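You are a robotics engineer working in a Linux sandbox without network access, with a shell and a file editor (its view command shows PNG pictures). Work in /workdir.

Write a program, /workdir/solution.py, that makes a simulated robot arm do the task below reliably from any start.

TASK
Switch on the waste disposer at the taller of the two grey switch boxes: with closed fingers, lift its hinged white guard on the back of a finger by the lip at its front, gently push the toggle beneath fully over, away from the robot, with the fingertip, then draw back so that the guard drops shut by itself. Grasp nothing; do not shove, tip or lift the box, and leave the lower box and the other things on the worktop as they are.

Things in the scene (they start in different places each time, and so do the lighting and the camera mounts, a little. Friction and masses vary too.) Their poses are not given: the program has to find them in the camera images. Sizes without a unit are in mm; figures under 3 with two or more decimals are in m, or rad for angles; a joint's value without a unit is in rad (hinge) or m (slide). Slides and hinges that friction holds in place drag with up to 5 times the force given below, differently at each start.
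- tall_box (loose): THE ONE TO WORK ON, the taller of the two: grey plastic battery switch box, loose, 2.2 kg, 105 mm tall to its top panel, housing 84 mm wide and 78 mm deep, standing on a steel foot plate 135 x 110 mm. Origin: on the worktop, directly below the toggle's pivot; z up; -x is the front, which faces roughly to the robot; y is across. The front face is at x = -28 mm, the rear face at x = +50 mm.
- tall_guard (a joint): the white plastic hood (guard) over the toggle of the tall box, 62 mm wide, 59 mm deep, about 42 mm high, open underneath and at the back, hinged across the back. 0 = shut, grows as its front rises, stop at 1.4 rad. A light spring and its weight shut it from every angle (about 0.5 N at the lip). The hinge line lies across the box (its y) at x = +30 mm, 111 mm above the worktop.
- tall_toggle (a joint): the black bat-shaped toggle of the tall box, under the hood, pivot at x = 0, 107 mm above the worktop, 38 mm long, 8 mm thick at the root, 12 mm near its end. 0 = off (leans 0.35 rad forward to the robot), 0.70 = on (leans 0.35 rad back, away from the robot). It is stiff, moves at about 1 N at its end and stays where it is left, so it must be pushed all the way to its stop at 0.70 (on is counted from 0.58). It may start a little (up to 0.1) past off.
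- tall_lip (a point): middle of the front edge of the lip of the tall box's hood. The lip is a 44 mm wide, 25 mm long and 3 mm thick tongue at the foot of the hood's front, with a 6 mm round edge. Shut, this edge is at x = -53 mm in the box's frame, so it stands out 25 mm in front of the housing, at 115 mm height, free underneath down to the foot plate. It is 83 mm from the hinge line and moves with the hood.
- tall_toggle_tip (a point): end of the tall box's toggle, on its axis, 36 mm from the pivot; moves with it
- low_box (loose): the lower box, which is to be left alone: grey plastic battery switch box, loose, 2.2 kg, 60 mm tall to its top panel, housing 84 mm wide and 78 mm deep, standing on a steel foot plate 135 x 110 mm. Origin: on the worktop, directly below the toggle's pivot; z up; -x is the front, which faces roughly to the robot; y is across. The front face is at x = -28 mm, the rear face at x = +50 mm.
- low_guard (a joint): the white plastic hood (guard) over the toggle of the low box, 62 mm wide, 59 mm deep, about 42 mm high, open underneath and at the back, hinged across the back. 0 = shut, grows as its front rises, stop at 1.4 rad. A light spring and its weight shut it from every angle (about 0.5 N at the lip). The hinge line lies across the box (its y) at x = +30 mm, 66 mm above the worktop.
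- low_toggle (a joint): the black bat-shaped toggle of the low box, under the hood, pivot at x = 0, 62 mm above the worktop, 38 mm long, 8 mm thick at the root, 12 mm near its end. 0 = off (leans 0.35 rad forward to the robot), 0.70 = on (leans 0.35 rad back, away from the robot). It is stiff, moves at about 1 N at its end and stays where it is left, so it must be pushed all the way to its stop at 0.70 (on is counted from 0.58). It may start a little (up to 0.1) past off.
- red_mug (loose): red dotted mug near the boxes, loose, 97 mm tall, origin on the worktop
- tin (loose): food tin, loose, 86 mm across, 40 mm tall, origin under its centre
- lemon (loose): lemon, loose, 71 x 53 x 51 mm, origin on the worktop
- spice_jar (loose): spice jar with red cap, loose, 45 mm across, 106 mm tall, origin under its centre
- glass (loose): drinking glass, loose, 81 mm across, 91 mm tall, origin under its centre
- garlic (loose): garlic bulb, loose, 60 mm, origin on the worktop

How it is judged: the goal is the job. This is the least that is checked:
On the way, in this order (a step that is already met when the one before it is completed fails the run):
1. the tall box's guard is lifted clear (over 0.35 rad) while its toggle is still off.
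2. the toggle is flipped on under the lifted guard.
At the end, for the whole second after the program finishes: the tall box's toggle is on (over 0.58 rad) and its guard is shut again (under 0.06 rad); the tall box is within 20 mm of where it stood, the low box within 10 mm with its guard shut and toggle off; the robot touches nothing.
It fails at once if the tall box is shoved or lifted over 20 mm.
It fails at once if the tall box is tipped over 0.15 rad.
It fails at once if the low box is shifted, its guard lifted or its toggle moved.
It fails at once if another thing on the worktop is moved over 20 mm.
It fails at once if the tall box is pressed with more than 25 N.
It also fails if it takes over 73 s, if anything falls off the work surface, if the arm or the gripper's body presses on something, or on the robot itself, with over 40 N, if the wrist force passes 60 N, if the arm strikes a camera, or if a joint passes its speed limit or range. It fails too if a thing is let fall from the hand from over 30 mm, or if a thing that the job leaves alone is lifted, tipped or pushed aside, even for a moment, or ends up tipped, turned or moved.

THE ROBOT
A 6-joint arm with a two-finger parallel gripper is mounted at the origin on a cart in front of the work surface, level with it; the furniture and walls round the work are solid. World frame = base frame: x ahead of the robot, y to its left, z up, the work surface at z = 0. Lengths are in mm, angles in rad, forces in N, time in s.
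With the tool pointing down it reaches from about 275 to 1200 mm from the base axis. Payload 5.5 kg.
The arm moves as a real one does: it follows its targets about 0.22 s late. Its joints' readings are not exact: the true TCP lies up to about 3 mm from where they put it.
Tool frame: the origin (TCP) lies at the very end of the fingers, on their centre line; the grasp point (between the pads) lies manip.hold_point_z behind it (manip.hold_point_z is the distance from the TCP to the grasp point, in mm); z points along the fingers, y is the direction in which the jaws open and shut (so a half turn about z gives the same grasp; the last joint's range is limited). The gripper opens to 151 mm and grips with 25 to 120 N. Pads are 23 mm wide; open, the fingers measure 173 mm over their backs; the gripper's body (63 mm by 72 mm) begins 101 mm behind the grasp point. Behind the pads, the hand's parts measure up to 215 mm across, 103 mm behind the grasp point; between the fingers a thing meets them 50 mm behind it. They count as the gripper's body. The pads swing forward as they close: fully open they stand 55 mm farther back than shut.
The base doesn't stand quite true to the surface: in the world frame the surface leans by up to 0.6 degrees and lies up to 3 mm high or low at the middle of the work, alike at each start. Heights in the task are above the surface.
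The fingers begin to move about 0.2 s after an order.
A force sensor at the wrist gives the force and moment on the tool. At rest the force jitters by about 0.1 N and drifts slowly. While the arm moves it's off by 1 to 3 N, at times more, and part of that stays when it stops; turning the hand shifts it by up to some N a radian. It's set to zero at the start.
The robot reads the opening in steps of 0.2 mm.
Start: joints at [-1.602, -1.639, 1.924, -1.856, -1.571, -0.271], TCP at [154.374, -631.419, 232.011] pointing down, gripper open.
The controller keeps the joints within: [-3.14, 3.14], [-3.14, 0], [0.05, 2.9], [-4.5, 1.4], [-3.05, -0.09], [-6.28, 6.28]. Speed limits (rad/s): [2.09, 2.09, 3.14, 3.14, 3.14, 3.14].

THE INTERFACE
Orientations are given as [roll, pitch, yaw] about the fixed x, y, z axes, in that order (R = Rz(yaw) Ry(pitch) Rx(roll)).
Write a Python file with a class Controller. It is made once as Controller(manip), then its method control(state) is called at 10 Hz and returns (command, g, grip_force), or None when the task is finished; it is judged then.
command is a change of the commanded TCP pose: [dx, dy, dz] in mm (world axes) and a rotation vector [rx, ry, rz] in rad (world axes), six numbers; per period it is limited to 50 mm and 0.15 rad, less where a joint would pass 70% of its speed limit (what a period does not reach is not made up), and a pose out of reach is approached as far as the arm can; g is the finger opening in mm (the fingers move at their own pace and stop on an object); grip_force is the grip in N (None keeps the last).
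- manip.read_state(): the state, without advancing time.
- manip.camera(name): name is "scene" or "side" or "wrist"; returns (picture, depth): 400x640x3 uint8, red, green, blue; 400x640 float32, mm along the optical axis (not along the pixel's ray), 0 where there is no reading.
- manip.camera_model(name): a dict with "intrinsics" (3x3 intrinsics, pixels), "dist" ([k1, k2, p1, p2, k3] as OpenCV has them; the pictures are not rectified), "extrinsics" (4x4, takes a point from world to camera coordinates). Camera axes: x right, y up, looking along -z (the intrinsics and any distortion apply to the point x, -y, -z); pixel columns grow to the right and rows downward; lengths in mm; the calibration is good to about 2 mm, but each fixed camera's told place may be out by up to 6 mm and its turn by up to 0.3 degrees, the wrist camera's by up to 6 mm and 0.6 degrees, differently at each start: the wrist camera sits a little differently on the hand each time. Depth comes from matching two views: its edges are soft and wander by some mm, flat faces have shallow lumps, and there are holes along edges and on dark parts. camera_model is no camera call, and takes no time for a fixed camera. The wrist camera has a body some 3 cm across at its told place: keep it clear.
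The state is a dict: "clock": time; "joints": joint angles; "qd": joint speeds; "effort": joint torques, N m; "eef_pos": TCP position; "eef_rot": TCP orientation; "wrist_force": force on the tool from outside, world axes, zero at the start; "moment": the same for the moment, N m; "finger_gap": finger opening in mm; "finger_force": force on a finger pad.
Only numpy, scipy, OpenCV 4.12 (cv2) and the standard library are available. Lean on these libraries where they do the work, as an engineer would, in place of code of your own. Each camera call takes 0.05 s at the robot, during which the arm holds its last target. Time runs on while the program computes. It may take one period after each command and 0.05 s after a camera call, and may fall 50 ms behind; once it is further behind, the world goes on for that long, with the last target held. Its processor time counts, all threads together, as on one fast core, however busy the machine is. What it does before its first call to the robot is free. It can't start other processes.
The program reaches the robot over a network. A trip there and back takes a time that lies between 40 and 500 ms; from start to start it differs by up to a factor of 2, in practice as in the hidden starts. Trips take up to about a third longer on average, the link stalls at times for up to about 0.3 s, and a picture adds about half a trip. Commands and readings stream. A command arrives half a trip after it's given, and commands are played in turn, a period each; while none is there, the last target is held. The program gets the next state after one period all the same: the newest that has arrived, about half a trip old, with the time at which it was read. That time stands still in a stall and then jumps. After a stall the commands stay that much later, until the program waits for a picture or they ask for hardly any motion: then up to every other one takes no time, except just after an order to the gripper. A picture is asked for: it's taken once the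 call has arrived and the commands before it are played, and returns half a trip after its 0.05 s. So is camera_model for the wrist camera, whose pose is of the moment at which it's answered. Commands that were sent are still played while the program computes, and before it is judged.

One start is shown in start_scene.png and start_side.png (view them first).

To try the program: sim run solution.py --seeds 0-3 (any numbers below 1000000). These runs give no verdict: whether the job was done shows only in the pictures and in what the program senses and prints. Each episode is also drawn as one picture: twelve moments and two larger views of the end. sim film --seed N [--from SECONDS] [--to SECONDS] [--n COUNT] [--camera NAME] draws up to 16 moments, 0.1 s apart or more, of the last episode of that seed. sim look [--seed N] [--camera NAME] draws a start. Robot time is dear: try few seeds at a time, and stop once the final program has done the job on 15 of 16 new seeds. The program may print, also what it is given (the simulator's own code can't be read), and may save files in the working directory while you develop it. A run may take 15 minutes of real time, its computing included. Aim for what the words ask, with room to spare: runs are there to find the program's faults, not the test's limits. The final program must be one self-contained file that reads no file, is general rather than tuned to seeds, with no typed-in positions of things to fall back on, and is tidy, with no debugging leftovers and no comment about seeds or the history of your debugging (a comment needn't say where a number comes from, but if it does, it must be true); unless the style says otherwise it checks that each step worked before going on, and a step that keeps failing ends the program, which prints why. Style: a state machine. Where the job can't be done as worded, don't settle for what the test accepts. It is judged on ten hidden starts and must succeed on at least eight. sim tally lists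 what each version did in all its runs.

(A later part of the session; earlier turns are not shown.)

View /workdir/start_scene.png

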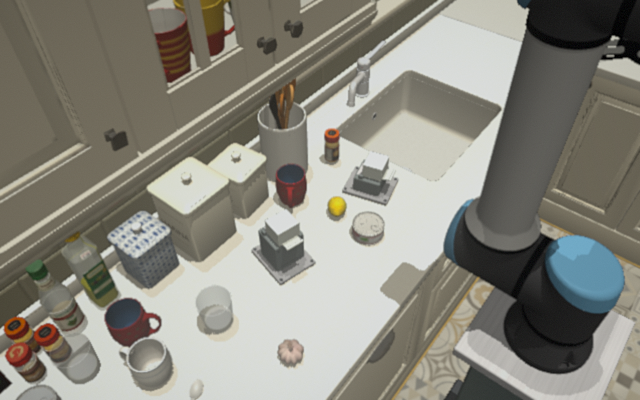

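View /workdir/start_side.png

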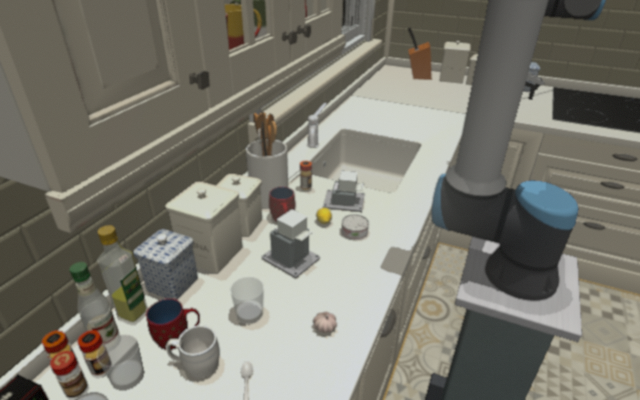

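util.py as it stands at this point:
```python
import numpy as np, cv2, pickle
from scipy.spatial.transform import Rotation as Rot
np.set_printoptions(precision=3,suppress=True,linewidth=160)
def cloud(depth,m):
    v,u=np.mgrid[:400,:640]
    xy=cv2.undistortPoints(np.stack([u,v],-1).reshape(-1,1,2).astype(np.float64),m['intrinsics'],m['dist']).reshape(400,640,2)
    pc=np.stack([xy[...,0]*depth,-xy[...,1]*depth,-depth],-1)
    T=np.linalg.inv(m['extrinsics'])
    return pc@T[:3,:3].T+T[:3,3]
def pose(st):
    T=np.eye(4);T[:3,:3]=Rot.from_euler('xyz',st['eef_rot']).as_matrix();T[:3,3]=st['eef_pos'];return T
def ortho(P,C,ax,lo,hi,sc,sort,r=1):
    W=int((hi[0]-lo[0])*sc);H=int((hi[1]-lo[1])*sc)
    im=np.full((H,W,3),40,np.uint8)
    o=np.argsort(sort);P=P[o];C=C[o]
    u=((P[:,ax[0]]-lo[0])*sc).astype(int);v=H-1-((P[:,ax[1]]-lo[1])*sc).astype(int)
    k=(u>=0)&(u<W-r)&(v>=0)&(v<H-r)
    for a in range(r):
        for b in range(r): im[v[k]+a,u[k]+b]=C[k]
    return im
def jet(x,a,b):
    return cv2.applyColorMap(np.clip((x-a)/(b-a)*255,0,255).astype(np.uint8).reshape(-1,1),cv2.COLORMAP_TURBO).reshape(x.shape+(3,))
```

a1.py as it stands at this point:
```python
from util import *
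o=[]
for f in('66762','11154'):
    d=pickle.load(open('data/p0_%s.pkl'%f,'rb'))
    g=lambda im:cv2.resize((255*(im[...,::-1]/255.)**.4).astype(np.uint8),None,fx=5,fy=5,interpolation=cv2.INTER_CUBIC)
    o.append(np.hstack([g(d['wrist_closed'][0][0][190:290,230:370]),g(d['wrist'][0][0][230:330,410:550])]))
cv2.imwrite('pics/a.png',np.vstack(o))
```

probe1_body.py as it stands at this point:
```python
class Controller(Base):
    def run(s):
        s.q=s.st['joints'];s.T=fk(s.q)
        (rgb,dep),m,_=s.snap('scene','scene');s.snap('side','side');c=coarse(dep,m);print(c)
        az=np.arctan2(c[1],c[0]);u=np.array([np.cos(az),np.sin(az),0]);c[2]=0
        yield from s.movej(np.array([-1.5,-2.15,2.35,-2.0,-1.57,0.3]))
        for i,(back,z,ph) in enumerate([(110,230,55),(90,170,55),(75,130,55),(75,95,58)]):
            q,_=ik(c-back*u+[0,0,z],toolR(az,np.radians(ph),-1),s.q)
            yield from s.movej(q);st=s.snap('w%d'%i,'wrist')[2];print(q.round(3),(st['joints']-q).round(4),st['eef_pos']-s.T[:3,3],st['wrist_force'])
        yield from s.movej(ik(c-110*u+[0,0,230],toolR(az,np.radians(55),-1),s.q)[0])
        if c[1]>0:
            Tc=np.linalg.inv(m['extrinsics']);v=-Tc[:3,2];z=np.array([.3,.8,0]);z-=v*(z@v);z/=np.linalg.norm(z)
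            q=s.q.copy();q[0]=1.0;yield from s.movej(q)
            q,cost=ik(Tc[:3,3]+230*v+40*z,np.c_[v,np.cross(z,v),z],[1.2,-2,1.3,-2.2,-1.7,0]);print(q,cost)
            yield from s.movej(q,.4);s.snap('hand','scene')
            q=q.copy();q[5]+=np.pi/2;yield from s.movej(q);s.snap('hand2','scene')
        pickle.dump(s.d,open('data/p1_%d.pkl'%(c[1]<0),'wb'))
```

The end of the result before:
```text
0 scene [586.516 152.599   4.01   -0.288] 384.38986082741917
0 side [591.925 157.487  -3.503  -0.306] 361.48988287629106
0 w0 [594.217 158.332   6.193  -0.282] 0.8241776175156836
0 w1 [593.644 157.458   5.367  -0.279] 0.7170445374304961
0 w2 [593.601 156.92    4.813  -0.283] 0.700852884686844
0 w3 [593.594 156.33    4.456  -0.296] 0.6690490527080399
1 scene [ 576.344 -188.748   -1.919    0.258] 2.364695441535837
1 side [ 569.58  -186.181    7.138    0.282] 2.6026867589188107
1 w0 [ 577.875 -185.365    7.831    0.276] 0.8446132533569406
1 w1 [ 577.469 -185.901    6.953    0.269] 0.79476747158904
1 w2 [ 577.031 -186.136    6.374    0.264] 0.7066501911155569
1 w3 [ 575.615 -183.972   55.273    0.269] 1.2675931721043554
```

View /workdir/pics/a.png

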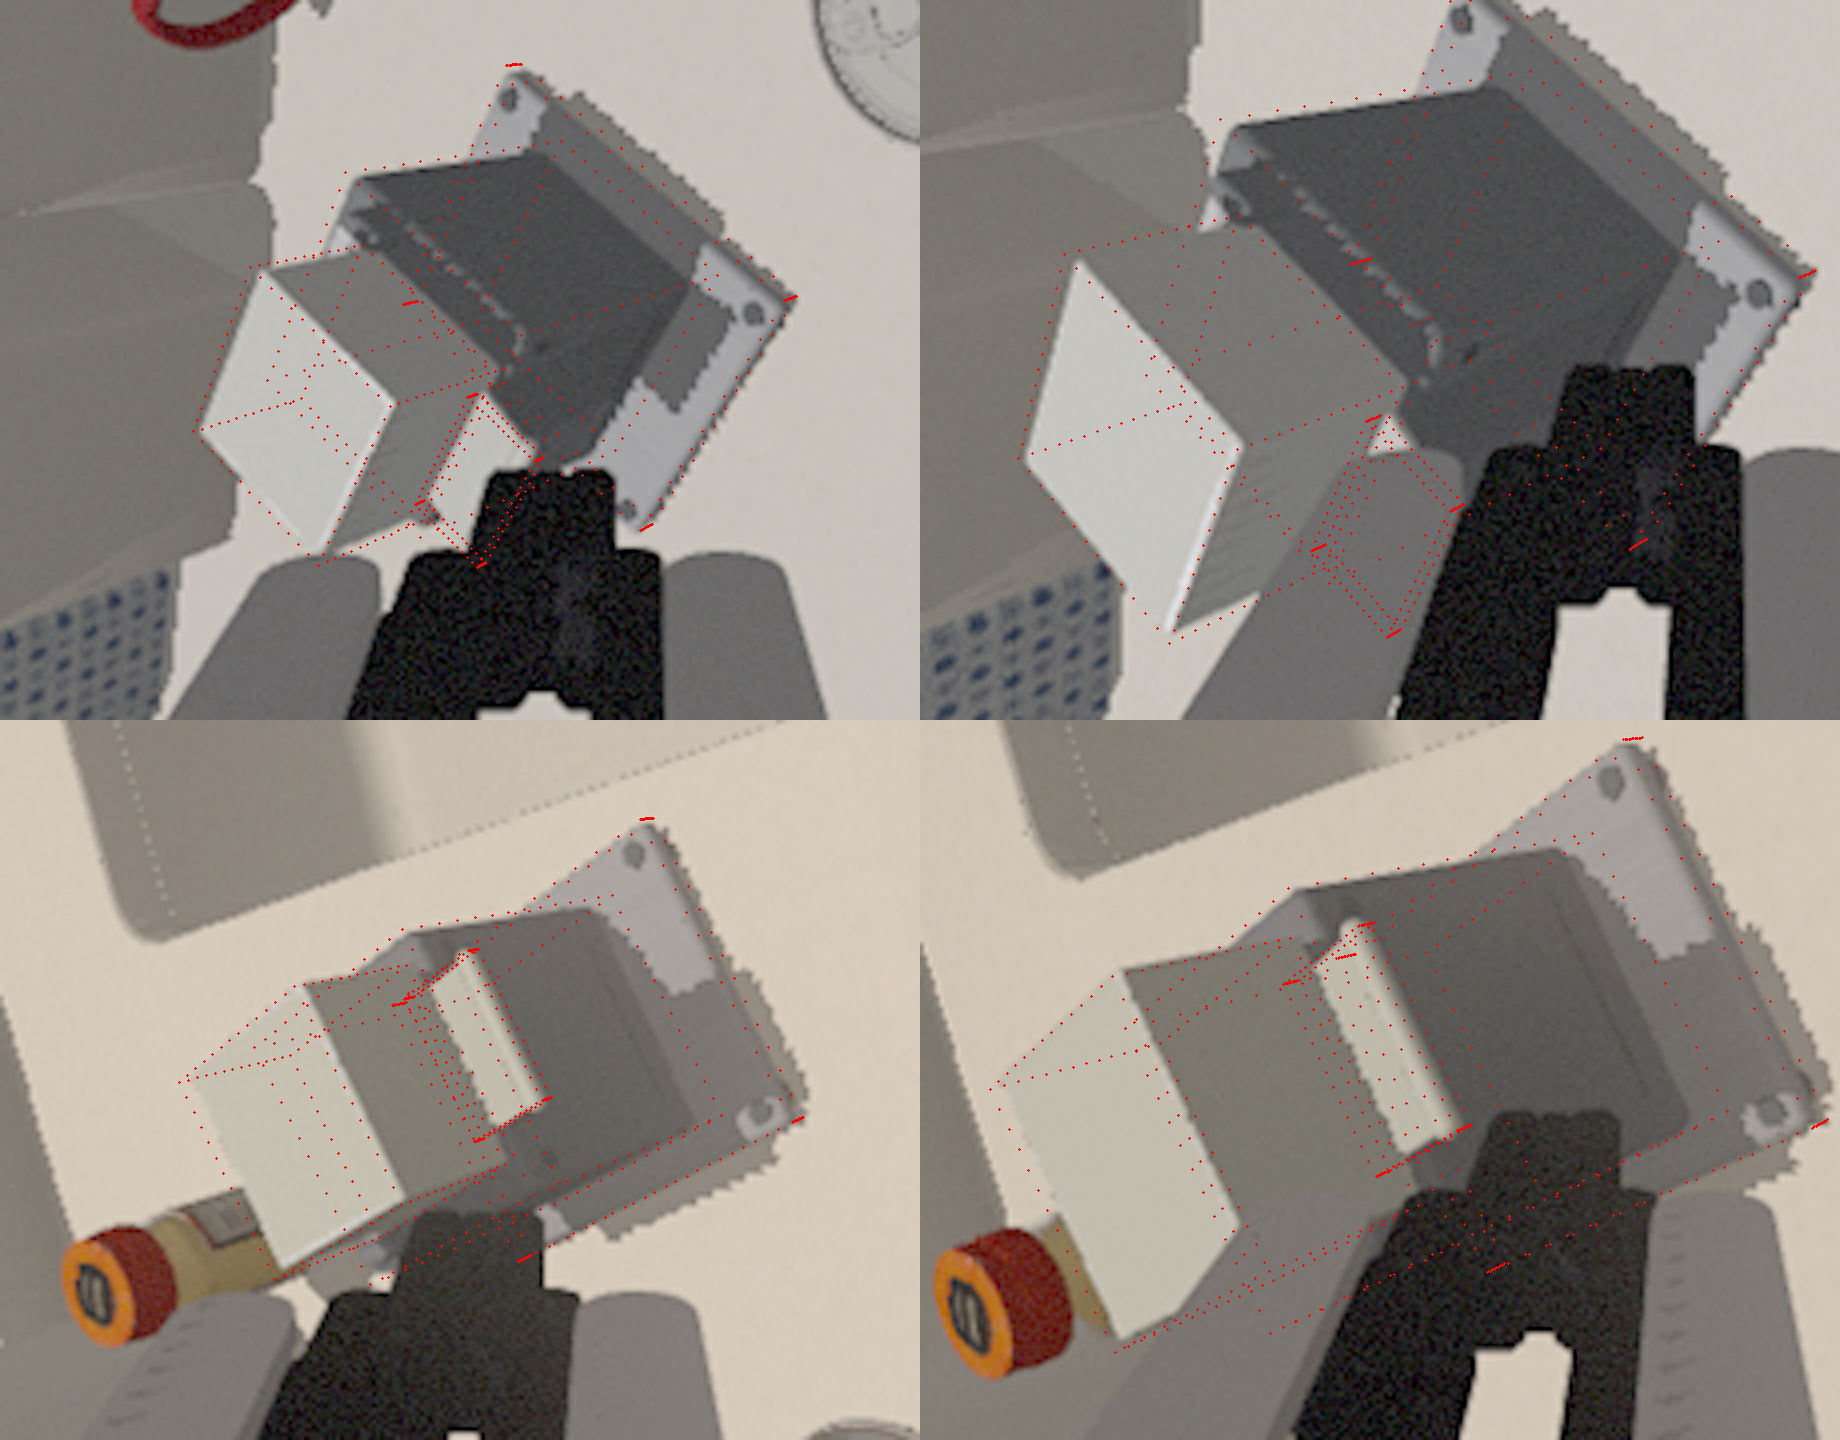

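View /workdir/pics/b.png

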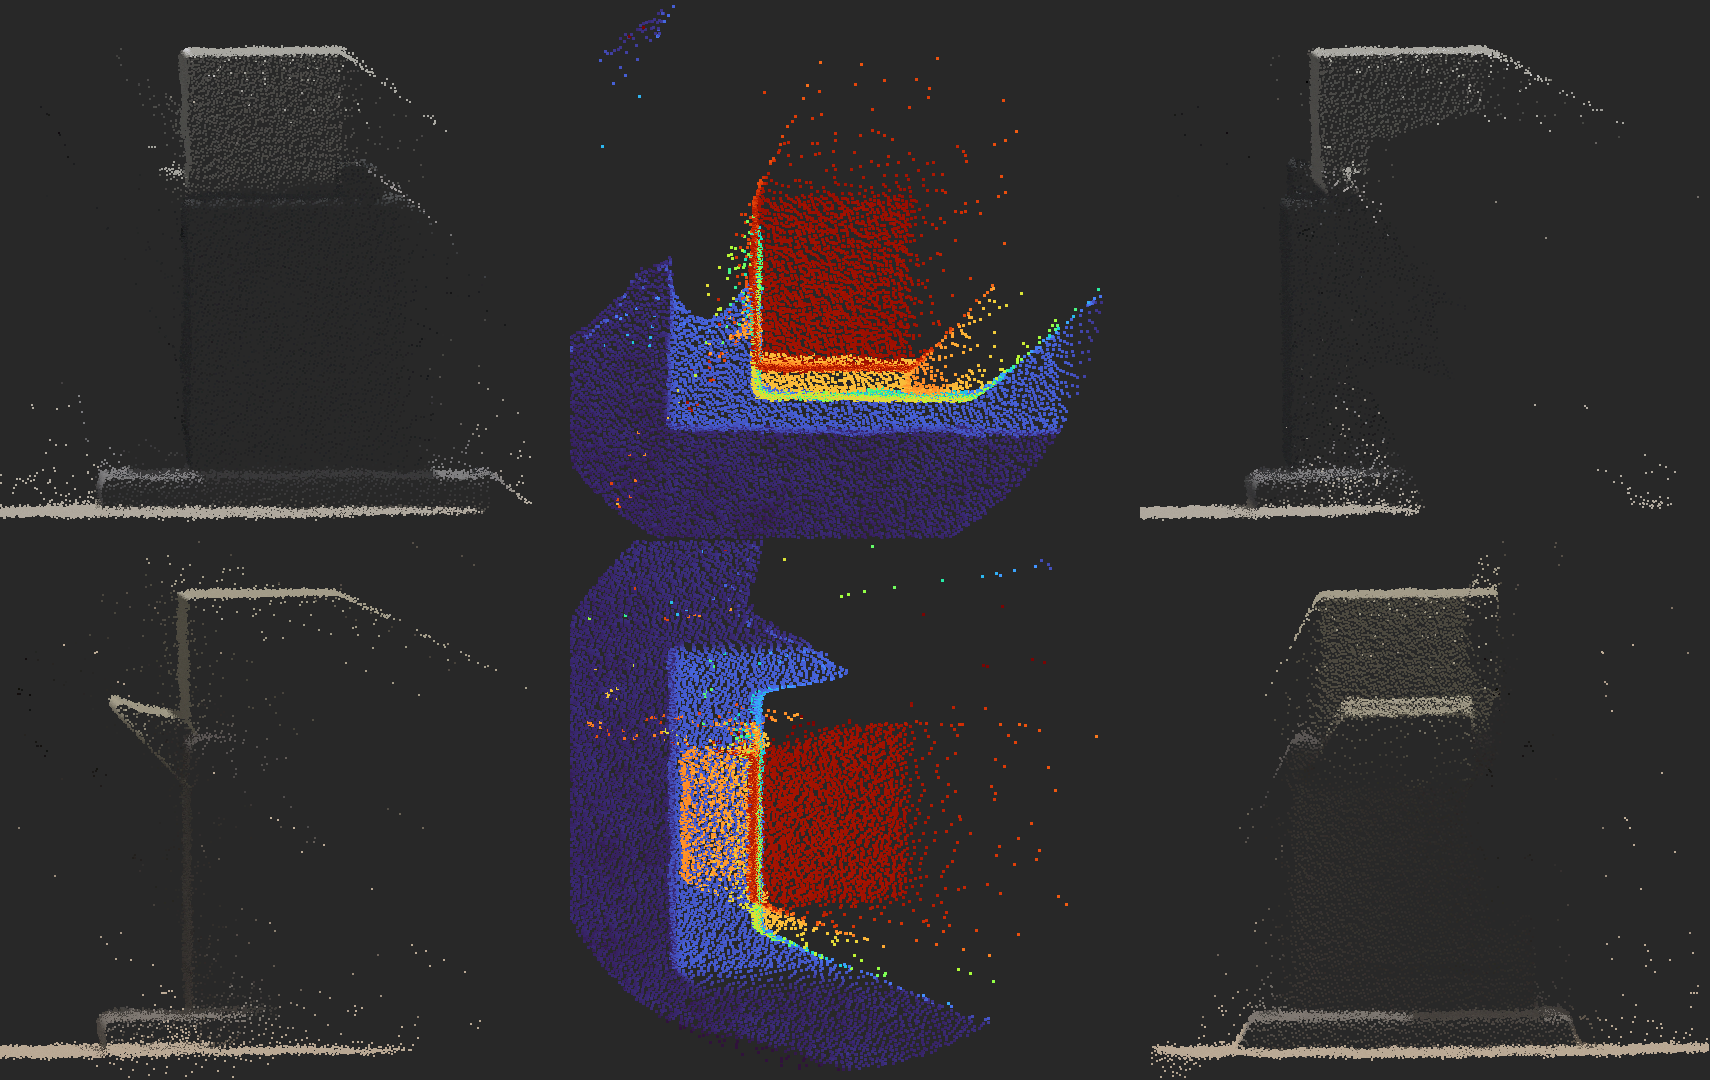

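```bash
cd /workdir; cat > solution.py <<'E'
"""Switch on the guarded toggle of the taller switch box.

A state machine (see State). The shut fingers, one above the other, point forward and down.
The back of the upper finger carries the guard's lip and its tip pushes the toggle to the stop.
Lengths are in mm, angles in rad, forces in N; poses are 4x4 matrices.
"""
from enum import Enum, auto

import cv2
import numpy as np
from scipy import ndimage
from scipy.optimize import least_squares
from scipy.spatial.transform import Rotation

# The tall box in its own frame; cuboids are (low corner, high corner).
BODY = np.array([[[-28, -42, 0], [50, 42, 105]],            # housing
                 [[-56.5, -55, 0], [78.5, 55, 12]],         # foot plate
                 [[-500, -500, -200], [500, 500, 0]]])      # worktop
GUARD = np.array([[[-29, -31, 108], [27, 31, 153]],         # hood
                  [[-42, -22, 110], [-28, 22, 113]],        # root of the lip
                  [[-55, -22, 112], [-42, 22, 116.5]]])     # front of the lip
SHUT_BOX = np.concatenate([BODY, GUARD])
HOOD_TOP = GUARD[0, 1, 2]
HINGE = np.array([30.0, 0.0, 111.0])
LIP = np.array([-53.0, 0.0, 115.0])
LIP_RADIUS = 3.0
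PIVOT = np.array([0.0, 0.0, 107.0])
TOGGLE_RADIUS = 6.0
TOGGLE_UPRIGHT = 0.35
TOGGLE_STOP = 0.70

# The fingers in the tool frame. The nose is the rounded edge between the upper finger's back and end.
FINGER_HALF_WIDTH = 11.7
FINGER_THICKNESS = 10.5
FINGER_SWING = 55.0
NOSE_RADIUS = 3.0
NOSE = np.array([0.0, NOSE_RADIUS - FINGER_THICKNESS, -NOSE_RADIUS])
HAND = np.array([[[-24, -38, -300], [24, 38, -45]], [[-17, -24, -45], [17, 24, -28]],
                 [[-15, -14, -28], [15, 14, 4]]])
GRIP_FORCE = 25.0

# The arm: Denavit-Hartenberg rows (d, a, alpha); the last d includes the hand.
LINKS = [(180.7, 0, np.pi / 2), (0, -612.7, 0), (0, -571.55, 0),
         (174.15, 0, np.pi / 2), (119.85, 0, -np.pi / 2), (399.0, 0, 0)]
TUCKED = np.array([-2.15, 2.3, -2.0, -1.57, 0.3])           # joints 2 to 6, clear of the wall cupboards
ROOMY_MIN = np.array([-2.5, -2.7, 0.5, -4.0, -2.6, -3.0])   # joints in which the arm keeps clear of itself
ROOMY_MAX = np.array([2.5, -1.2, 2.78, -1.0, -0.6, 3.0])
PITCHES = np.radians(np.arange(40, 63, 2))

PERIOD = 0.1
TIME_LIMIT = 73.0
ATTEMPTS = 3


class StepFailed(Exception):
    """A step did not have the effect it should have."""


# ---------------------------------------------------------------- geometry

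def make_pose(rotation, position):
    pose = np.eye(4)
    pose[:3, :3] = rotation.as_matrix()
    pose[:3, 3] = position
    return pose


def transform(pose, points):
    return points @ pose[:3, :3].T + pose[:3, 3]


def to_frame(pose, points):
    return (points - pose[:3, 3]) @ pose[:3, :3]


def pose_change(start, end):
    """Translation and rotation vector, in world axes, from one pose to another."""
    turn = Rotation.from_matrix(end[:3, :3] @ start[:3, :3].T)
    return np.r_[end[:3, 3] - start[:3, 3], turn.as_rotvec()]


def changed_pose(start, change):
    turn = Rotation.from_rotvec(change[3:]) * Rotation.from_matrix(start[:3, :3])
    return make_pose(turn, start[:3, 3] + change[:3])


def distance(pose, other):
    return np.linalg.norm(pose[:3, 3] - other[:3, 3])


def about_y(angle, vectors):
    return Rotation.from_euler("y", angle).apply(vectors)


def surface_distance(cuboids, points):
    """Signed distance from each point to a union of cuboids."""
    beyond = np.abs(points[:, None] - cuboids.mean(1)) - (cuboids[:, 1] - cuboids[:, 0]) / 2
    return (np.linalg.norm(np.maximum(beyond, 0), axis=2) + np.minimum(beyond.max(2), 0)).min(1)


def forward_kinematics(joints):
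    pose = np.eye(4)
    for angle, (d, a, alpha) in zip(joints + np.array([np.pi, 0, 0, 0, 0, -np.pi / 2]), LINKS):
        c, s, ca, sa = np.cos(angle), np.sin(angle), np.cos(alpha), np.sin(alpha)
        pose = pose @ [[c, -s * ca, s * sa, a * c], [s, c * ca, -c * sa, a * s], [0, sa, ca, d], [0, 0, 0, 1]]
    return pose


def inverse_kinematics(pose, guess):
    """Joints for a TCP pose, or None if the arm would be cramped there."""
    weights = np.repeat([1.0, 300.0], 3)
    fit = least_squares(lambda joints: weights * pose_change(forward_kinematics(joints), pose),
                        guess, bounds=(ROOMY_MIN, ROOMY_MAX), max_nfev=25, xtol=1e-5)
    return fit.x if fit.cost < 0.1 else None


class Route:
    """Where the nose goes, in the box's frame, with the fingers pitched down by a given angle."""

    LOOK = np.array([-55.0, 35.0, 205.0])
    FRONT = np.array([-80.0, 0.0, 150.0])
    LIP_SEAT = 17.0         # the lip rides this far behind the nose

    def __init__(self, box, pitch):
        self.box = box
        self.pitch = pitch
        self.along = about_y(pitch, [1, 0, 0])
        self.back = about_y(pitch, [0, 0, 1])
        self.rotation = Rotation.from_matrix(np.c_[[0, -1, 0], -self.back, self.along])

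    def tcp(self, nose):
        return self.box @ make_pose(self.rotation, nose - self.rotation.apply(NOSE))

    def nose(self, tcp):
        return to_frame(self.box, transform(tcp, NOSE))

    def carrying(self, guard_angle):
        lip = HINGE + about_y(guard_angle, LIP - HINGE)
        return lip + self.LIP_SEAT * self.along - (LIP_RADIUS + NOSE_RADIUS) * self.back

    def way_under_lip(self):
        """Down in front of the lip, then forward beneath it."""
        under = self.carrying(0.0) - [0, 0, 10]
        return [self.FRONT, under - [22, 0, 0], under]

    @staticmethod
    def pushing(toggle_angle):
        """The nose follows the toggle's arc, low enough not to ride over its end."""
        lever = np.interp(toggle_angle, [0, TOGGLE_UPRIGHT], [29, 31])
        return PIVOT + about_y(toggle_angle - TOGGLE_UPRIGHT, [-TOGGLE_RADIUS - NOSE_RADIUS, 0, lever])


def plan_route(box):
    """The flattest route the arm has room for, and the joints at its look-out pose."""
    guess = np.r_[np.arctan2(box[1, 3], box[0, 3]) - 0.5, TUCKED]
    for pitch in PITCHES:
        route = Route(box, pitch)
        joints = guess
        for nose in route.way_under_lip()[::-1] + [route.LOOK]:
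            joints = inverse_kinematics(route.tcp(nose), joints)
            if joints is None:
                break
        else:
            return route, joints
    raise StepFailed("the arm has no room to reach under the lip")


# ---------------------------------------------------------------- vision

class View:
    """A picture with its depth and calibration; shift corrects the camera's told place."""

    def __init__(self, picture, depth, model, shift=(0.0, 0.0, 0.0)):
        self.grey = cv2.cvtColor(picture, cv2.COLOR_RGB2GRAY).astype(np.float32)
        self.depth = depth
        self.intrinsics = np.array(model["intrinsics"], float)
        self.dist = np.array(model["dist"], float)
        self.pose = np.linalg.inv(model["extrinsics"]) @ np.diag([1.0, -1.0, -1.0, 1.0])
        self.pose[:3, 3] += shift

    def project(self, points):
        pixels, _ = cv2.projectPoints(to_frame(self.pose, points), np.zeros(3), np.zeros(3),
                                      self.intrinsics, self.dist)
        return pixels[:, 0]

    def brightness(self, pixels):
        """Log brightness, so that differences do not depend on the lighting."""
        grey = ndimage.map_coordinates(self.grey, [pixels[..., 1], pixels[..., 0]], order=1, mode="nearest")
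        return np.log(grey + 30)

    def cloud(self):
        """World points, without those smeared across a jump in depth."""
        window = np.ones((3, 3), np.uint8)
        nearest = cv2.erode(np.where(self.depth > 0, self.depth, np.float32(1e6)), window)
        smooth = cv2.dilate(self.depth, window) - nearest < 0.025 * self.depth
        rows, columns = np.nonzero((self.depth > 0) & smooth)
        pixels = np.c_[columns, rows].astype(float)[:, None]
        rays = cv2.undistortPoints(pixels, self.intrinsics, self.dist)[:, 0]
        return transform(self.pose, np.c_[rays, np.ones(len(rays))] * self.depth[rows, columns, None])


def thinned(points, count):
    return points[np.random.default_rng(0).permutation(len(points))[:count]]


def find_fingertip(view, tcp, gap, setback, sides):
    """Match the dark outline of the fingertips on the given sides (-1, +1).

    Returns the outline's middle in the world and the pixel at which it is seen.
    """
    edge, outward = [], []
    for side in sides:
        for z in np.linspace(-24, -6, 10):
            edge.append([FINGER_HALF_WIDTH, side * (gap / 2 + FINGER_THICKNESS), z - setback])
            outward.append([0, 0.7 * side, 0])
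        for y in np.linspace(3.5, 8, 10):
            edge.append([FINGER_HALF_WIDTH, side * (gap / 2 + y), -NOSE_RADIUS - setback])
            outward.append([0.6, 0, 0])
    edge, outward = np.array(edge), np.array(outward)
    steps = np.arange(-22, 22.1, 0.5)
    shifts = np.stack(np.meshgrid(steps, steps), -1).reshape(-1, 1, 2)
    outside = view.brightness(view.project(transform(tcp, edge + outward)) + shifts)
    inside = view.brightness(view.project(transform(tcp, edge - outward)) + shifts)
    best = shifts[np.argmax(np.sqrt(np.maximum(outside - inside, 0)).sum(1)), 0]
    middle = transform(tcp, edge.mean(0, keepdims=True))
    return middle, view.project(middle)[0] + best


def calibrate_wrist_camera(open_view, open_gap, shut_view, tcp):
    """The camera's offset from its told place, in tool axes, from where it sees the fingertips."""
    sightings = [(open_view, *find_fingertip(open_view, tcp, open_gap, FINGER_SWING, [side]))
                 for side in (-1, 1)]
    sightings.append((shut_view, *find_fingertip(shut_view, tcp, 0.0, 0.0, [-1, 1])))

    def misses(offset):
        return np.concatenate([view.project(point - tcp[:3, :3] @ offset)[0] - pixel
                               for view, point, pixel in sightings])

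    fit = least_squares(misses, np.zeros(3))
    if np.abs(fit.fun).max() > 4 or np.linalg.norm(fit.x) > 14:
        raise StepFailed("the wrist camera does not see the fingertips where they should be")
    return fit.x


def fit_box(cloud, guess, count, noise):
    """Fit the shut tall box to the points round a guess: its pose and the share of points it explains."""
    local = to_frame(guess, cloud)
    near = (np.abs(local[:, 0] - 5) < 85) & (np.abs(local[:, 1]) < 75) & (np.abs(local[:, 2] - 90) < 110)
    points = thinned(cloud[near], count)
    raised = to_frame(guess, points)[:, 2] > 65
    if raised.sum() < 50:
        return guess, 0.0

    def misses(change):
        return surface_distance(SHUT_BOX, to_frame(changed_pose(guess, change), points))

    reach = np.array([30, 30, 20, 0.03, 0.03, 0.5])
    change = np.zeros(6)
    for scale in (3 * noise, noise):
        change = least_squares(misses, change, bounds=(-reach, reach), x_scale=reach, loss="cauchy",
                               f_scale=scale, ftol=1e-4, max_nfev=25).x
    return changed_pose(guess, change), np.mean(np.abs(misses(change)[raised]) < 3 * noise)


def find_tall_box(cloud):
    """Try the box under every hood-sized patch at the height of its hood and keep the best fit."""
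    cell, reach = 6.0, 1000.0
    cloud = cloud[(cloud[:, 0] > 250) & (np.hypot(cloud[:, 0], cloud[:, 1]) < reach)]
    level = cloud[np.abs(cloud[:, 2] - HOOD_TOP) < 16]
    cells = tuple(((level[:, :2] + reach) / cell).astype(int).T)
    occupied = np.zeros((int(2 * reach / cell) + 1,) * 2, bool)
    occupied[cells] = True
    labels, patches = ndimage.label(occupied, np.ones((3, 3)))
    fits = []
    for patch in range(1, patches + 1):
        if 1800 < np.sum(labels == patch) * cell ** 2 < 7500:
            origin = np.median(level[labels[cells] == patch], axis=0) - [0, 0, HOOD_TOP]
            fits += [fit_box(cloud, make_pose(Rotation.from_euler("z", yaw), origin), 600, 2.0)
                     for yaw in (-0.35, 0.35)]
    box, share = max(fits, key=lambda fit: fit[1], default=(None, 0.0))
    if share < 0.75:
        raise StepFailed("nothing on the worktop has the shape of the tall box")
    return box


def measure_guard(cloud, box):
    """The guard's angle that best explains the points above the housing."""
    local = to_frame(box, cloud) - HINGE
    swept = (np.abs(local[:, 1]) < 35) & (local[:, 2] > 0) & (np.hypot(local[:, 0], local[:, 2]) < 90)
    points = thinned(local[swept], 600)
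    if len(points) < 50:
        raise StepFailed("the guard is not in view")
    angles = np.arange(-0.1, 1.41, 0.01)
    misses = [np.minimum(np.abs(surface_distance(GUARD, HINGE + about_y(-angle, points))), 5).mean()
              for angle in angles]
    return angles[np.argmin(misses)]
E
cat > a4.py <<'E'
from util import *
import solution as S,time
for f in('66762','11154'):
    d=pickle.load(open('data/p0_%s.pkl'%f,'rb'));V=lambda k,sh=np.zeros(3):S.View(*d[k][0],d[k][1],pose(d[k][2])[:3,:3]@sh)
    t=time.time();tcp=pose(d['wrist'][2]);off=S.calibrate_wrist_camera(V('wrist'),150.72,V('wrist_closed'),tcp);print('off',off,time.time()-t)
    for v,a in((V('wrist'),(150.72,55,[-1])),(V('wrist'),(150.72,55,[1])),(V('wrist_closed'),(0,0,[-1,1]))):
        p,px=S.find_fingertip(v,tcp,*a);print(px-v.project(p)[0],px-v.project(p-tcp[:3,:3]@off)[0])
    print(S.pose_change(S.forward_kinematics(d['wrist'][2]['joints']),tcp))
    d=pickle.load(open('data/p1_%d.pkl'%(f=='11154'),'rb'))
    for k in('side','scene'):
        t=time.time();b=S.find_tall_box(V(k).cloud());print(k,S.pose_change(np.eye(4),b),time.time()-t,S.fit_box(V(k).cloud(),b,600,2)[1])
    t=time.time();r,q=S.plan_route(b);print(np.degrees(r.pitch),q,time.time()-t)
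    for k in('w0','w1','w2','w3'):
        t=time.time();c=V(k,off).cloud();c=c[S.surface_distance(S.HAND,S.to_frame(pose(d[k][2]),c))>0];B,sh=S.fit_box(c,b,2500,1.);print(k,S.transform(B,np.array([0,0,130.])),S.pose_change(np.eye(4),B),sh,S.measure_guard(c,B),time.time()-t)
E
OMP_NUM_THREADS=1 python3 a4.py
for s in 4 5 6 7 8 9 10 11 12; do sim look --seed $s >/dev/null; done
python3 -c "
import cv2,numpy as np
I=[cv2.resize(cv2.imread('pics/look_%d.png'%s)[100:370,170:470],None,fx=2,fy=2) for s in range(4,13)]
cv2.imwrite('pics/a.png',np.vstack([np.hstack(I[i:i+3]) for i in(0,3,6)]))"
```

View /workdir/pics/a.png

```text
off [ 4.466 -0.952 -1.519] 0.05812859535217285
[5. 8.] [-0.041  1.257]
[-0.5  6. ] [-0.163 -0.746]
[2. 5.] [ 0.262 -0.66 ]
[-0.138  0.403 -0.008  0.    -0.    -0.   ]
side [591.522 159.151  -5.477   0.022   0.006  -0.309] 0.5882890224456787 0.981042654028436
scene [586.294 152.85    3.576   0.008   0.008  -0.301] 0.45233798027038574 0.9642857142857143
40.0 [ 0.383 -1.839  2.593 -3.064 -2.068  2.063] 0.02098822593688965
w0 [595.368 153.385 138.348] [596.141 155.451   8.367   0.017  -0.004  -0.289] 0.9802867383512545 -0.01000000000000005 0.2149505615234375
w1 [594.872 152.443 137.619] [595.413 154.539   7.637   0.017  -0.002  -0.29 ] 0.9798826487845766 -0.01000000000000005 0.19764447212219238
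w2 [594.68  151.927 137.146] [595.65  153.958   7.165   0.017  -0.005  -0.293] 0.98671875 -0.01000000000000005 0.18197941780090332
w3 [594.683 151.415 136.711] [595.401 153.555   6.73    0.017  -0.003  -0.298] 0.9893465909090909 -0.01000000000000005 0.17676496505737305
off [ 3.741  4.582 -2.658] 0.04846620559692383
[-5.  5.] [-0.196  0.526]
[-12.   4.] [-0.226 -0.491]
[-6.  4.] [ 0.544 -0.045]
[-0.138  0.403 -0.008  0.    -0.    -0.   ]
side [ 566.175 -185.612    5.804    0.007    0.011    0.15 ] 0.41476941108703613 0.9571428571428572
scene [ 576.842 -187.237   -4.084    0.017   -0.001    0.255] 0.3371725082397461 0.9571428571428572
40.0 [-1.411 -2.216  2.584 -1.809 -0.702 -0.148] 0.02021050453186035
w0 [ 571.594 -187.841  137.11 ] [ 572.167 -186.539    7.118    0.009   -0.006    0.275] 0.9973309608540926 -5.551115123125783e-17 0.2331559658050537
w1 [ 571.761 -189.545  136.204] [ 571.822 -188.303    6.21     0.009   -0.002    0.269] 0.9991204925241864 -0.01000000000000005 0.226639986038208
w2 [ 570.695 -187.745  135.723] [ 570.973 -186.779    5.727    0.007   -0.003    0.262] 1.0 -0.01000000000000005 0.3049461841583252
w3 [ 570.683 -188.483  135.333] [ 571.088 -187.518    5.337    0.007   -0.004    0.268] 1.0 -0.01000000000000005 0.28965044021606445
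```

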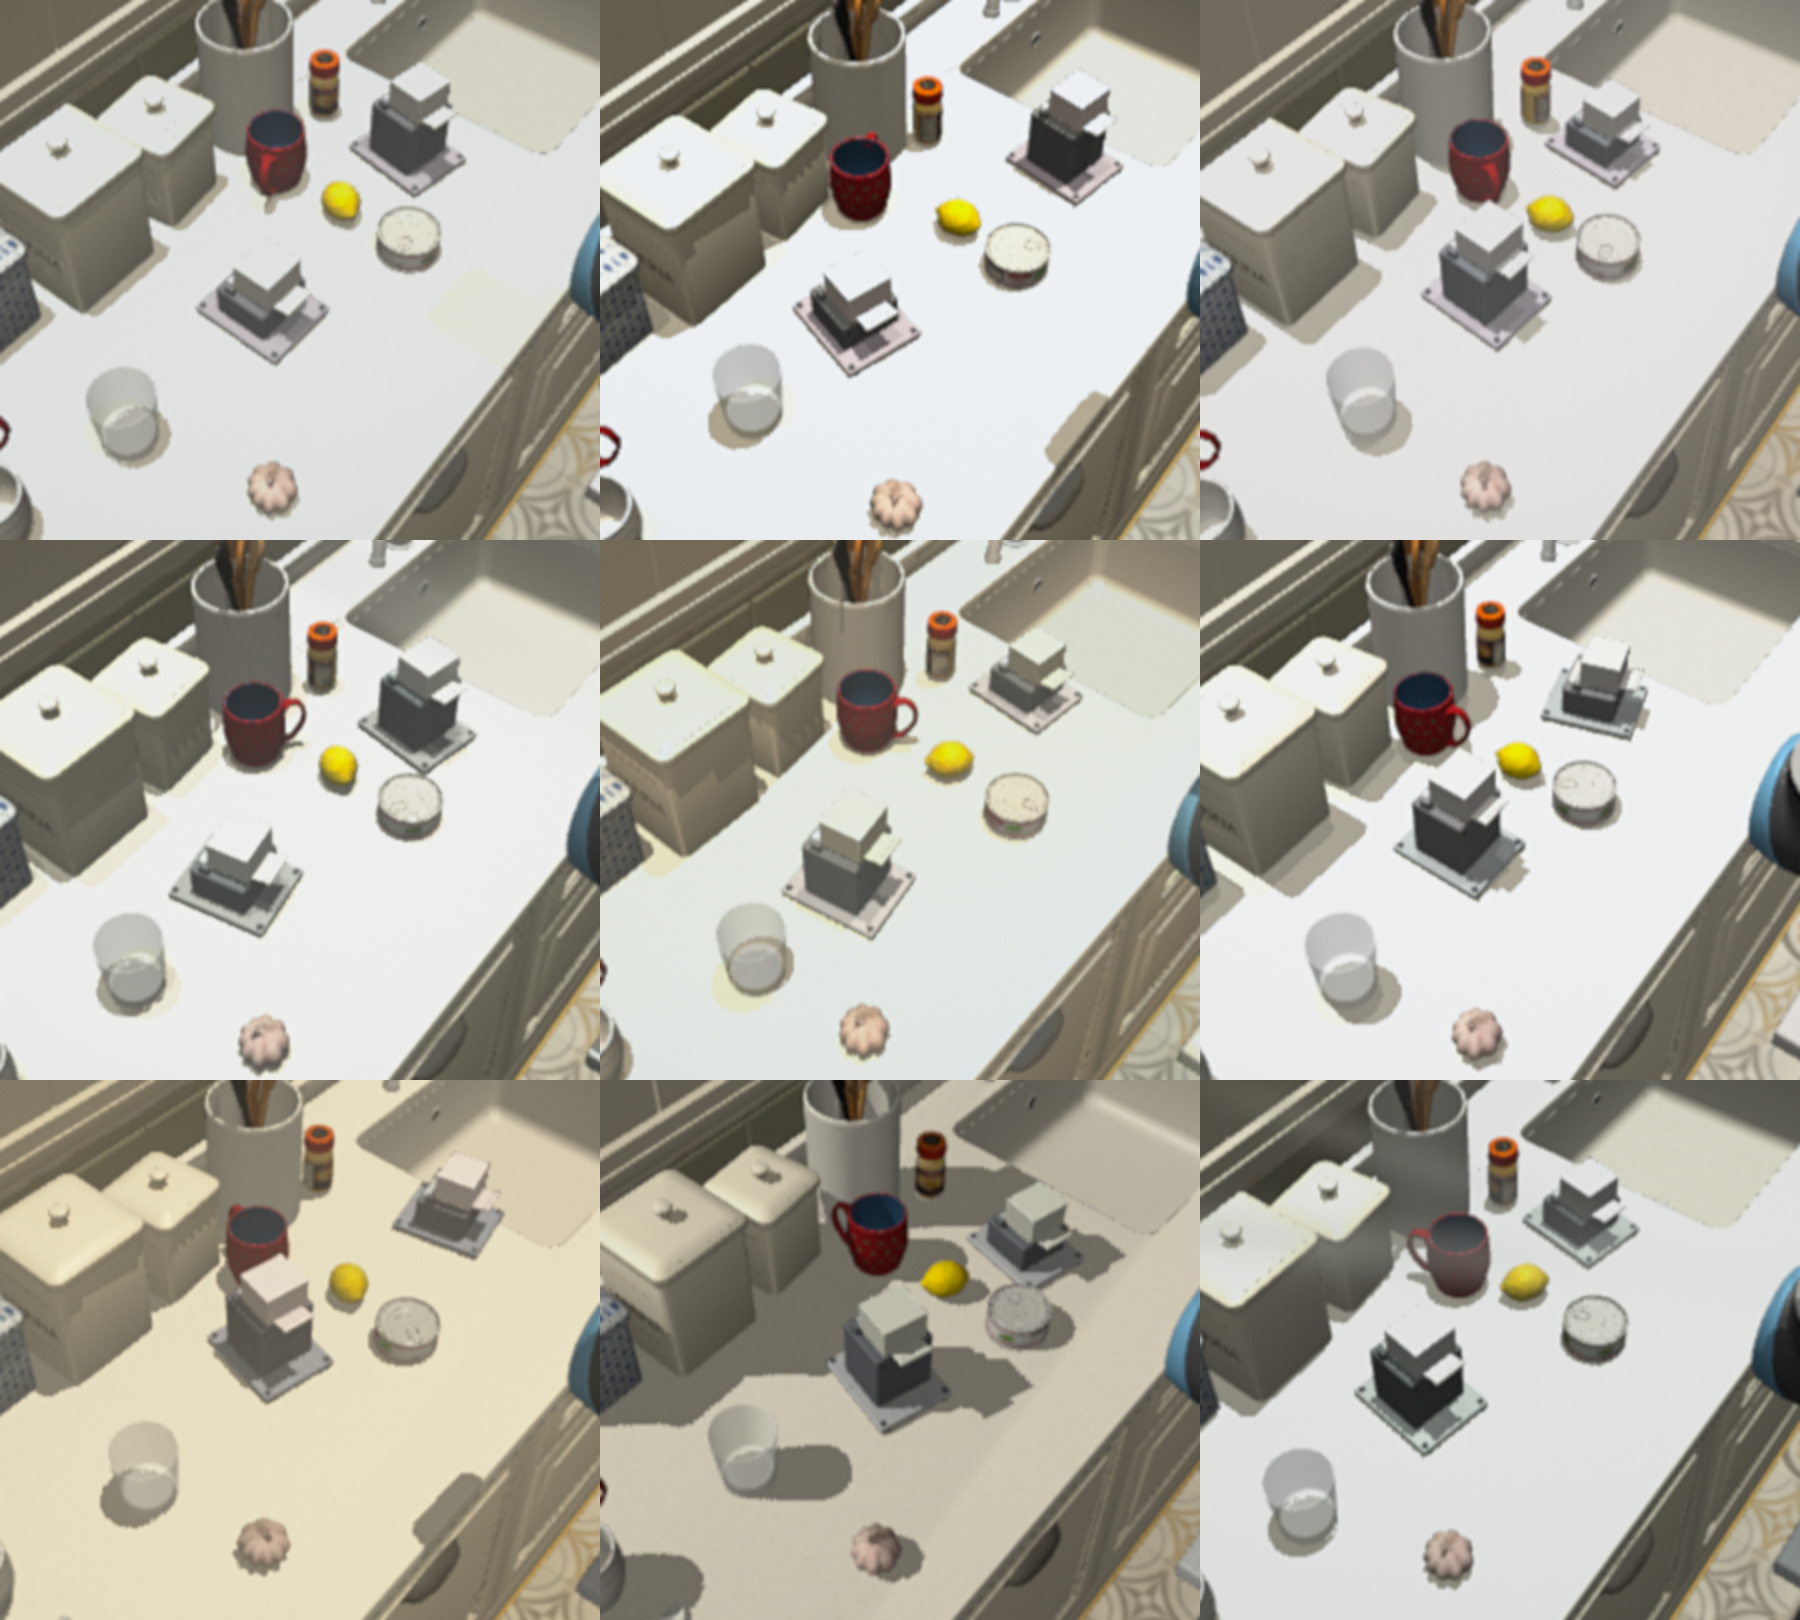

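```bash
cd /workdir; python3 - <<'E'
s=open('solution.py').read()
s=s.replace('''    def way_under_lip(self):''','''    def far_look(self):
        return self.LOOK - 130 * about_y(1.3, [1, 0, 0])

    def way_under_lip(self):''').replace("+ [route.LOOK]:","+ [route.LOOK, route.far_look()]:")
open('solution.py','w').write(s)
E
cat > a5.py <<'E'
from util import *
import solution as S,time,kin
for x,y in((555,140),(600,170),(555,-140),(600,-190)):
  for yaw in(-.35,-.2,0,.2,.35):
    t=time.time()
    try:r,q=S.plan_route(S.make_pose(Rot.from_euler('z',yaw),[x,y,0]))
    except Exception as e: print(x,y,yaw,e);continue
    t=time.time()-t
    print(x,y,yaw,np.degrees(r.pitch).round(),q,S.inverse_kinematics(r.tcp(r.FRONT),q),S.inverse_kinematics(r.tcp(r.way_under_lip()[1]),q),round(t,2))
E
python3 a5.py
```

```text
555 140 -0.35 42.0 [ 0.494 -2.107  2.444 -2.543 -2.16   2.216] [ 0.39  -1.867  2.727 -3.118 -2.096  2.12 ] [ 0.359 -1.628  2.776 -3.418 -2.076  2.092] 0.04
555 140 -0.2 52.0 [ 0.262 -2.236  2.401 -2.346 -1.849  1.945] [ 0.128 -2.106  2.704 -2.805 -1.771  1.833] [ 0.115 -1.908  2.773 -3.075 -1.763  1.822] 0.09
555 140 0 58.0 [ 0.003 -2.333  2.377 -2.174 -1.573  1.574] [-0.137 -2.247  2.68  -2.558 -1.498  1.454] [-0.133 -2.082  2.761 -2.804 -1.501  1.458] 0.12
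555 140 0.2 58.0 [-0.263 -2.434  2.391 -2.038 -1.332  1.17 ] [-0.383 -2.348  2.689 -2.392 -1.275  1.061] [-0.361 -2.189  2.777 -2.645 -1.285  1.081] 0.11
555 140 0.35 58.0 [-0.459 -2.471  2.378 -1.885 -1.177  0.844] [-0.535 -2.368  2.672 -2.252 -1.148  0.768] [-0.505 -2.222  2.763 -2.501 -1.16   0.798] 0.11
600 170 -0.35 40.0 [ 0.525 -1.97   2.401 -2.654 -2.2    2.227] [ 0.44  -1.702  2.657 -3.223 -2.146  2.146] [ 0.411 -1.495  2.69  -3.478 -2.127  2.12 ] 0.03
600 170 -0.2 40.0 [ 0.408 -2.087  2.479 -2.737 -2.023  1.991] [ 0.29  -1.786  2.743 -3.339 -1.939  1.901] [ 0.267 -1.529  2.776 -3.635 -1.923  1.884] 0.03
600 170 0 50.0 [ 0.118 -2.242  2.433 -2.457 -1.647  1.661] [-0.016 -2.056  2.718 -2.93  -1.56   1.558] [-0.015 -1.833  2.777 -3.213 -1.561  1.559] 0.08
600 170 0.2 54.0 [-0.135 -2.322  2.41  -2.26  -1.377  1.297] [-0.249 -2.16   2.692 -2.682 -1.313  1.199] [-0.232 -1.964  2.761 -2.951 -1.322  1.214] 0.1
600 170 0.35 54.0 [-0.323 -2.37   2.407 -2.124 -1.196  0.998] [-0.405 -2.196  2.683 -2.545 -1.156  0.92 ] [-0.378 -2.008  2.757 -2.816 -1.169  0.946] 0.1
555 -140 -0.35 58.0 [-0.68  -2.41   2.391 -2.085 -1.398  1.288] [-0.811 -2.327  2.69  -2.444 -1.333  1.172] [-0.794 -2.164  2.776 -2.696 -1.341  1.188] 0.12
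555 -140 -0.2 58.0 [-0.884 -2.463  2.385 -1.944 -1.229  0.966] [-0.978 -2.367  2.68  -2.303 -1.19   0.875] [-0.95  -2.216  2.77  -2.554 -1.201  0.902] 0.1
555 -140 0 54.0 [-1.207 -2.532  2.383 -1.675 -0.989  0.44 ] [-1.222 -2.406  2.68  -2.088 -0.986  0.422] [-1.179 -2.258  2.775 -2.359 -0.997  0.472] 0.1
555 -140 0.2 44.0 [-1.562 -2.524  2.37  -1.222 -0.787 -0.272] [-1.489 -2.355  2.676 -1.77  -0.775 -0.169] [-1.433 -2.208  2.775 -2.073 -0.77  -0.089] 0.05
555 -140 0.35 40.0 [-1.591 -2.375  2.338 -1.127 -0.776 -0.544] [-1.513 -2.166  2.619 -1.694 -0.747 -0.437] [-1.465 -2.031  2.709 -1.968 -0.733 -0.37 ] 0.03
600 -190 -0.35 52.0 [-0.767 -2.343  2.433 -2.281 -1.319  1.235] [-0.878 -2.163  2.713 -2.714 -1.256  1.14 ] [-0.856 -1.949  2.78  -3.    -1.268  1.159] 0.08
600 -190 -0.2 52.0 [-0.96  -2.386  2.425 -2.125 -1.133  0.927] [-1.034 -2.194  2.699 -2.559 -1.098  0.856] [-1.003 -1.992  2.771 -2.847 -1.112  0.886] 0.08
600 -190 0 48.0 [-1.23  -2.42   2.421 -1.863 -0.888  0.445] [-1.24  -2.191  2.69  -2.355 -0.886  0.433] [-1.198 -1.991  2.766 -2.662 -0.898  0.485] 0.06
600 -190 0.2 40.0 [-1.453 -2.357  2.397 -1.513 -0.702 -0.128] [-1.411 -2.085  2.658 -2.096 -0.699 -0.062] [-1.364 -1.898  2.733 -2.414 -0.698  0.011] 0.03
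600 -190 0.35 40.0 [-1.44  -2.209  2.321 -1.428 -0.726 -0.334] [-1.392 -1.949  2.559 -1.981 -0.715 -0.263] [-1.353 -1.804  2.629 -2.24  -0.709 -0.205] 0.02
```

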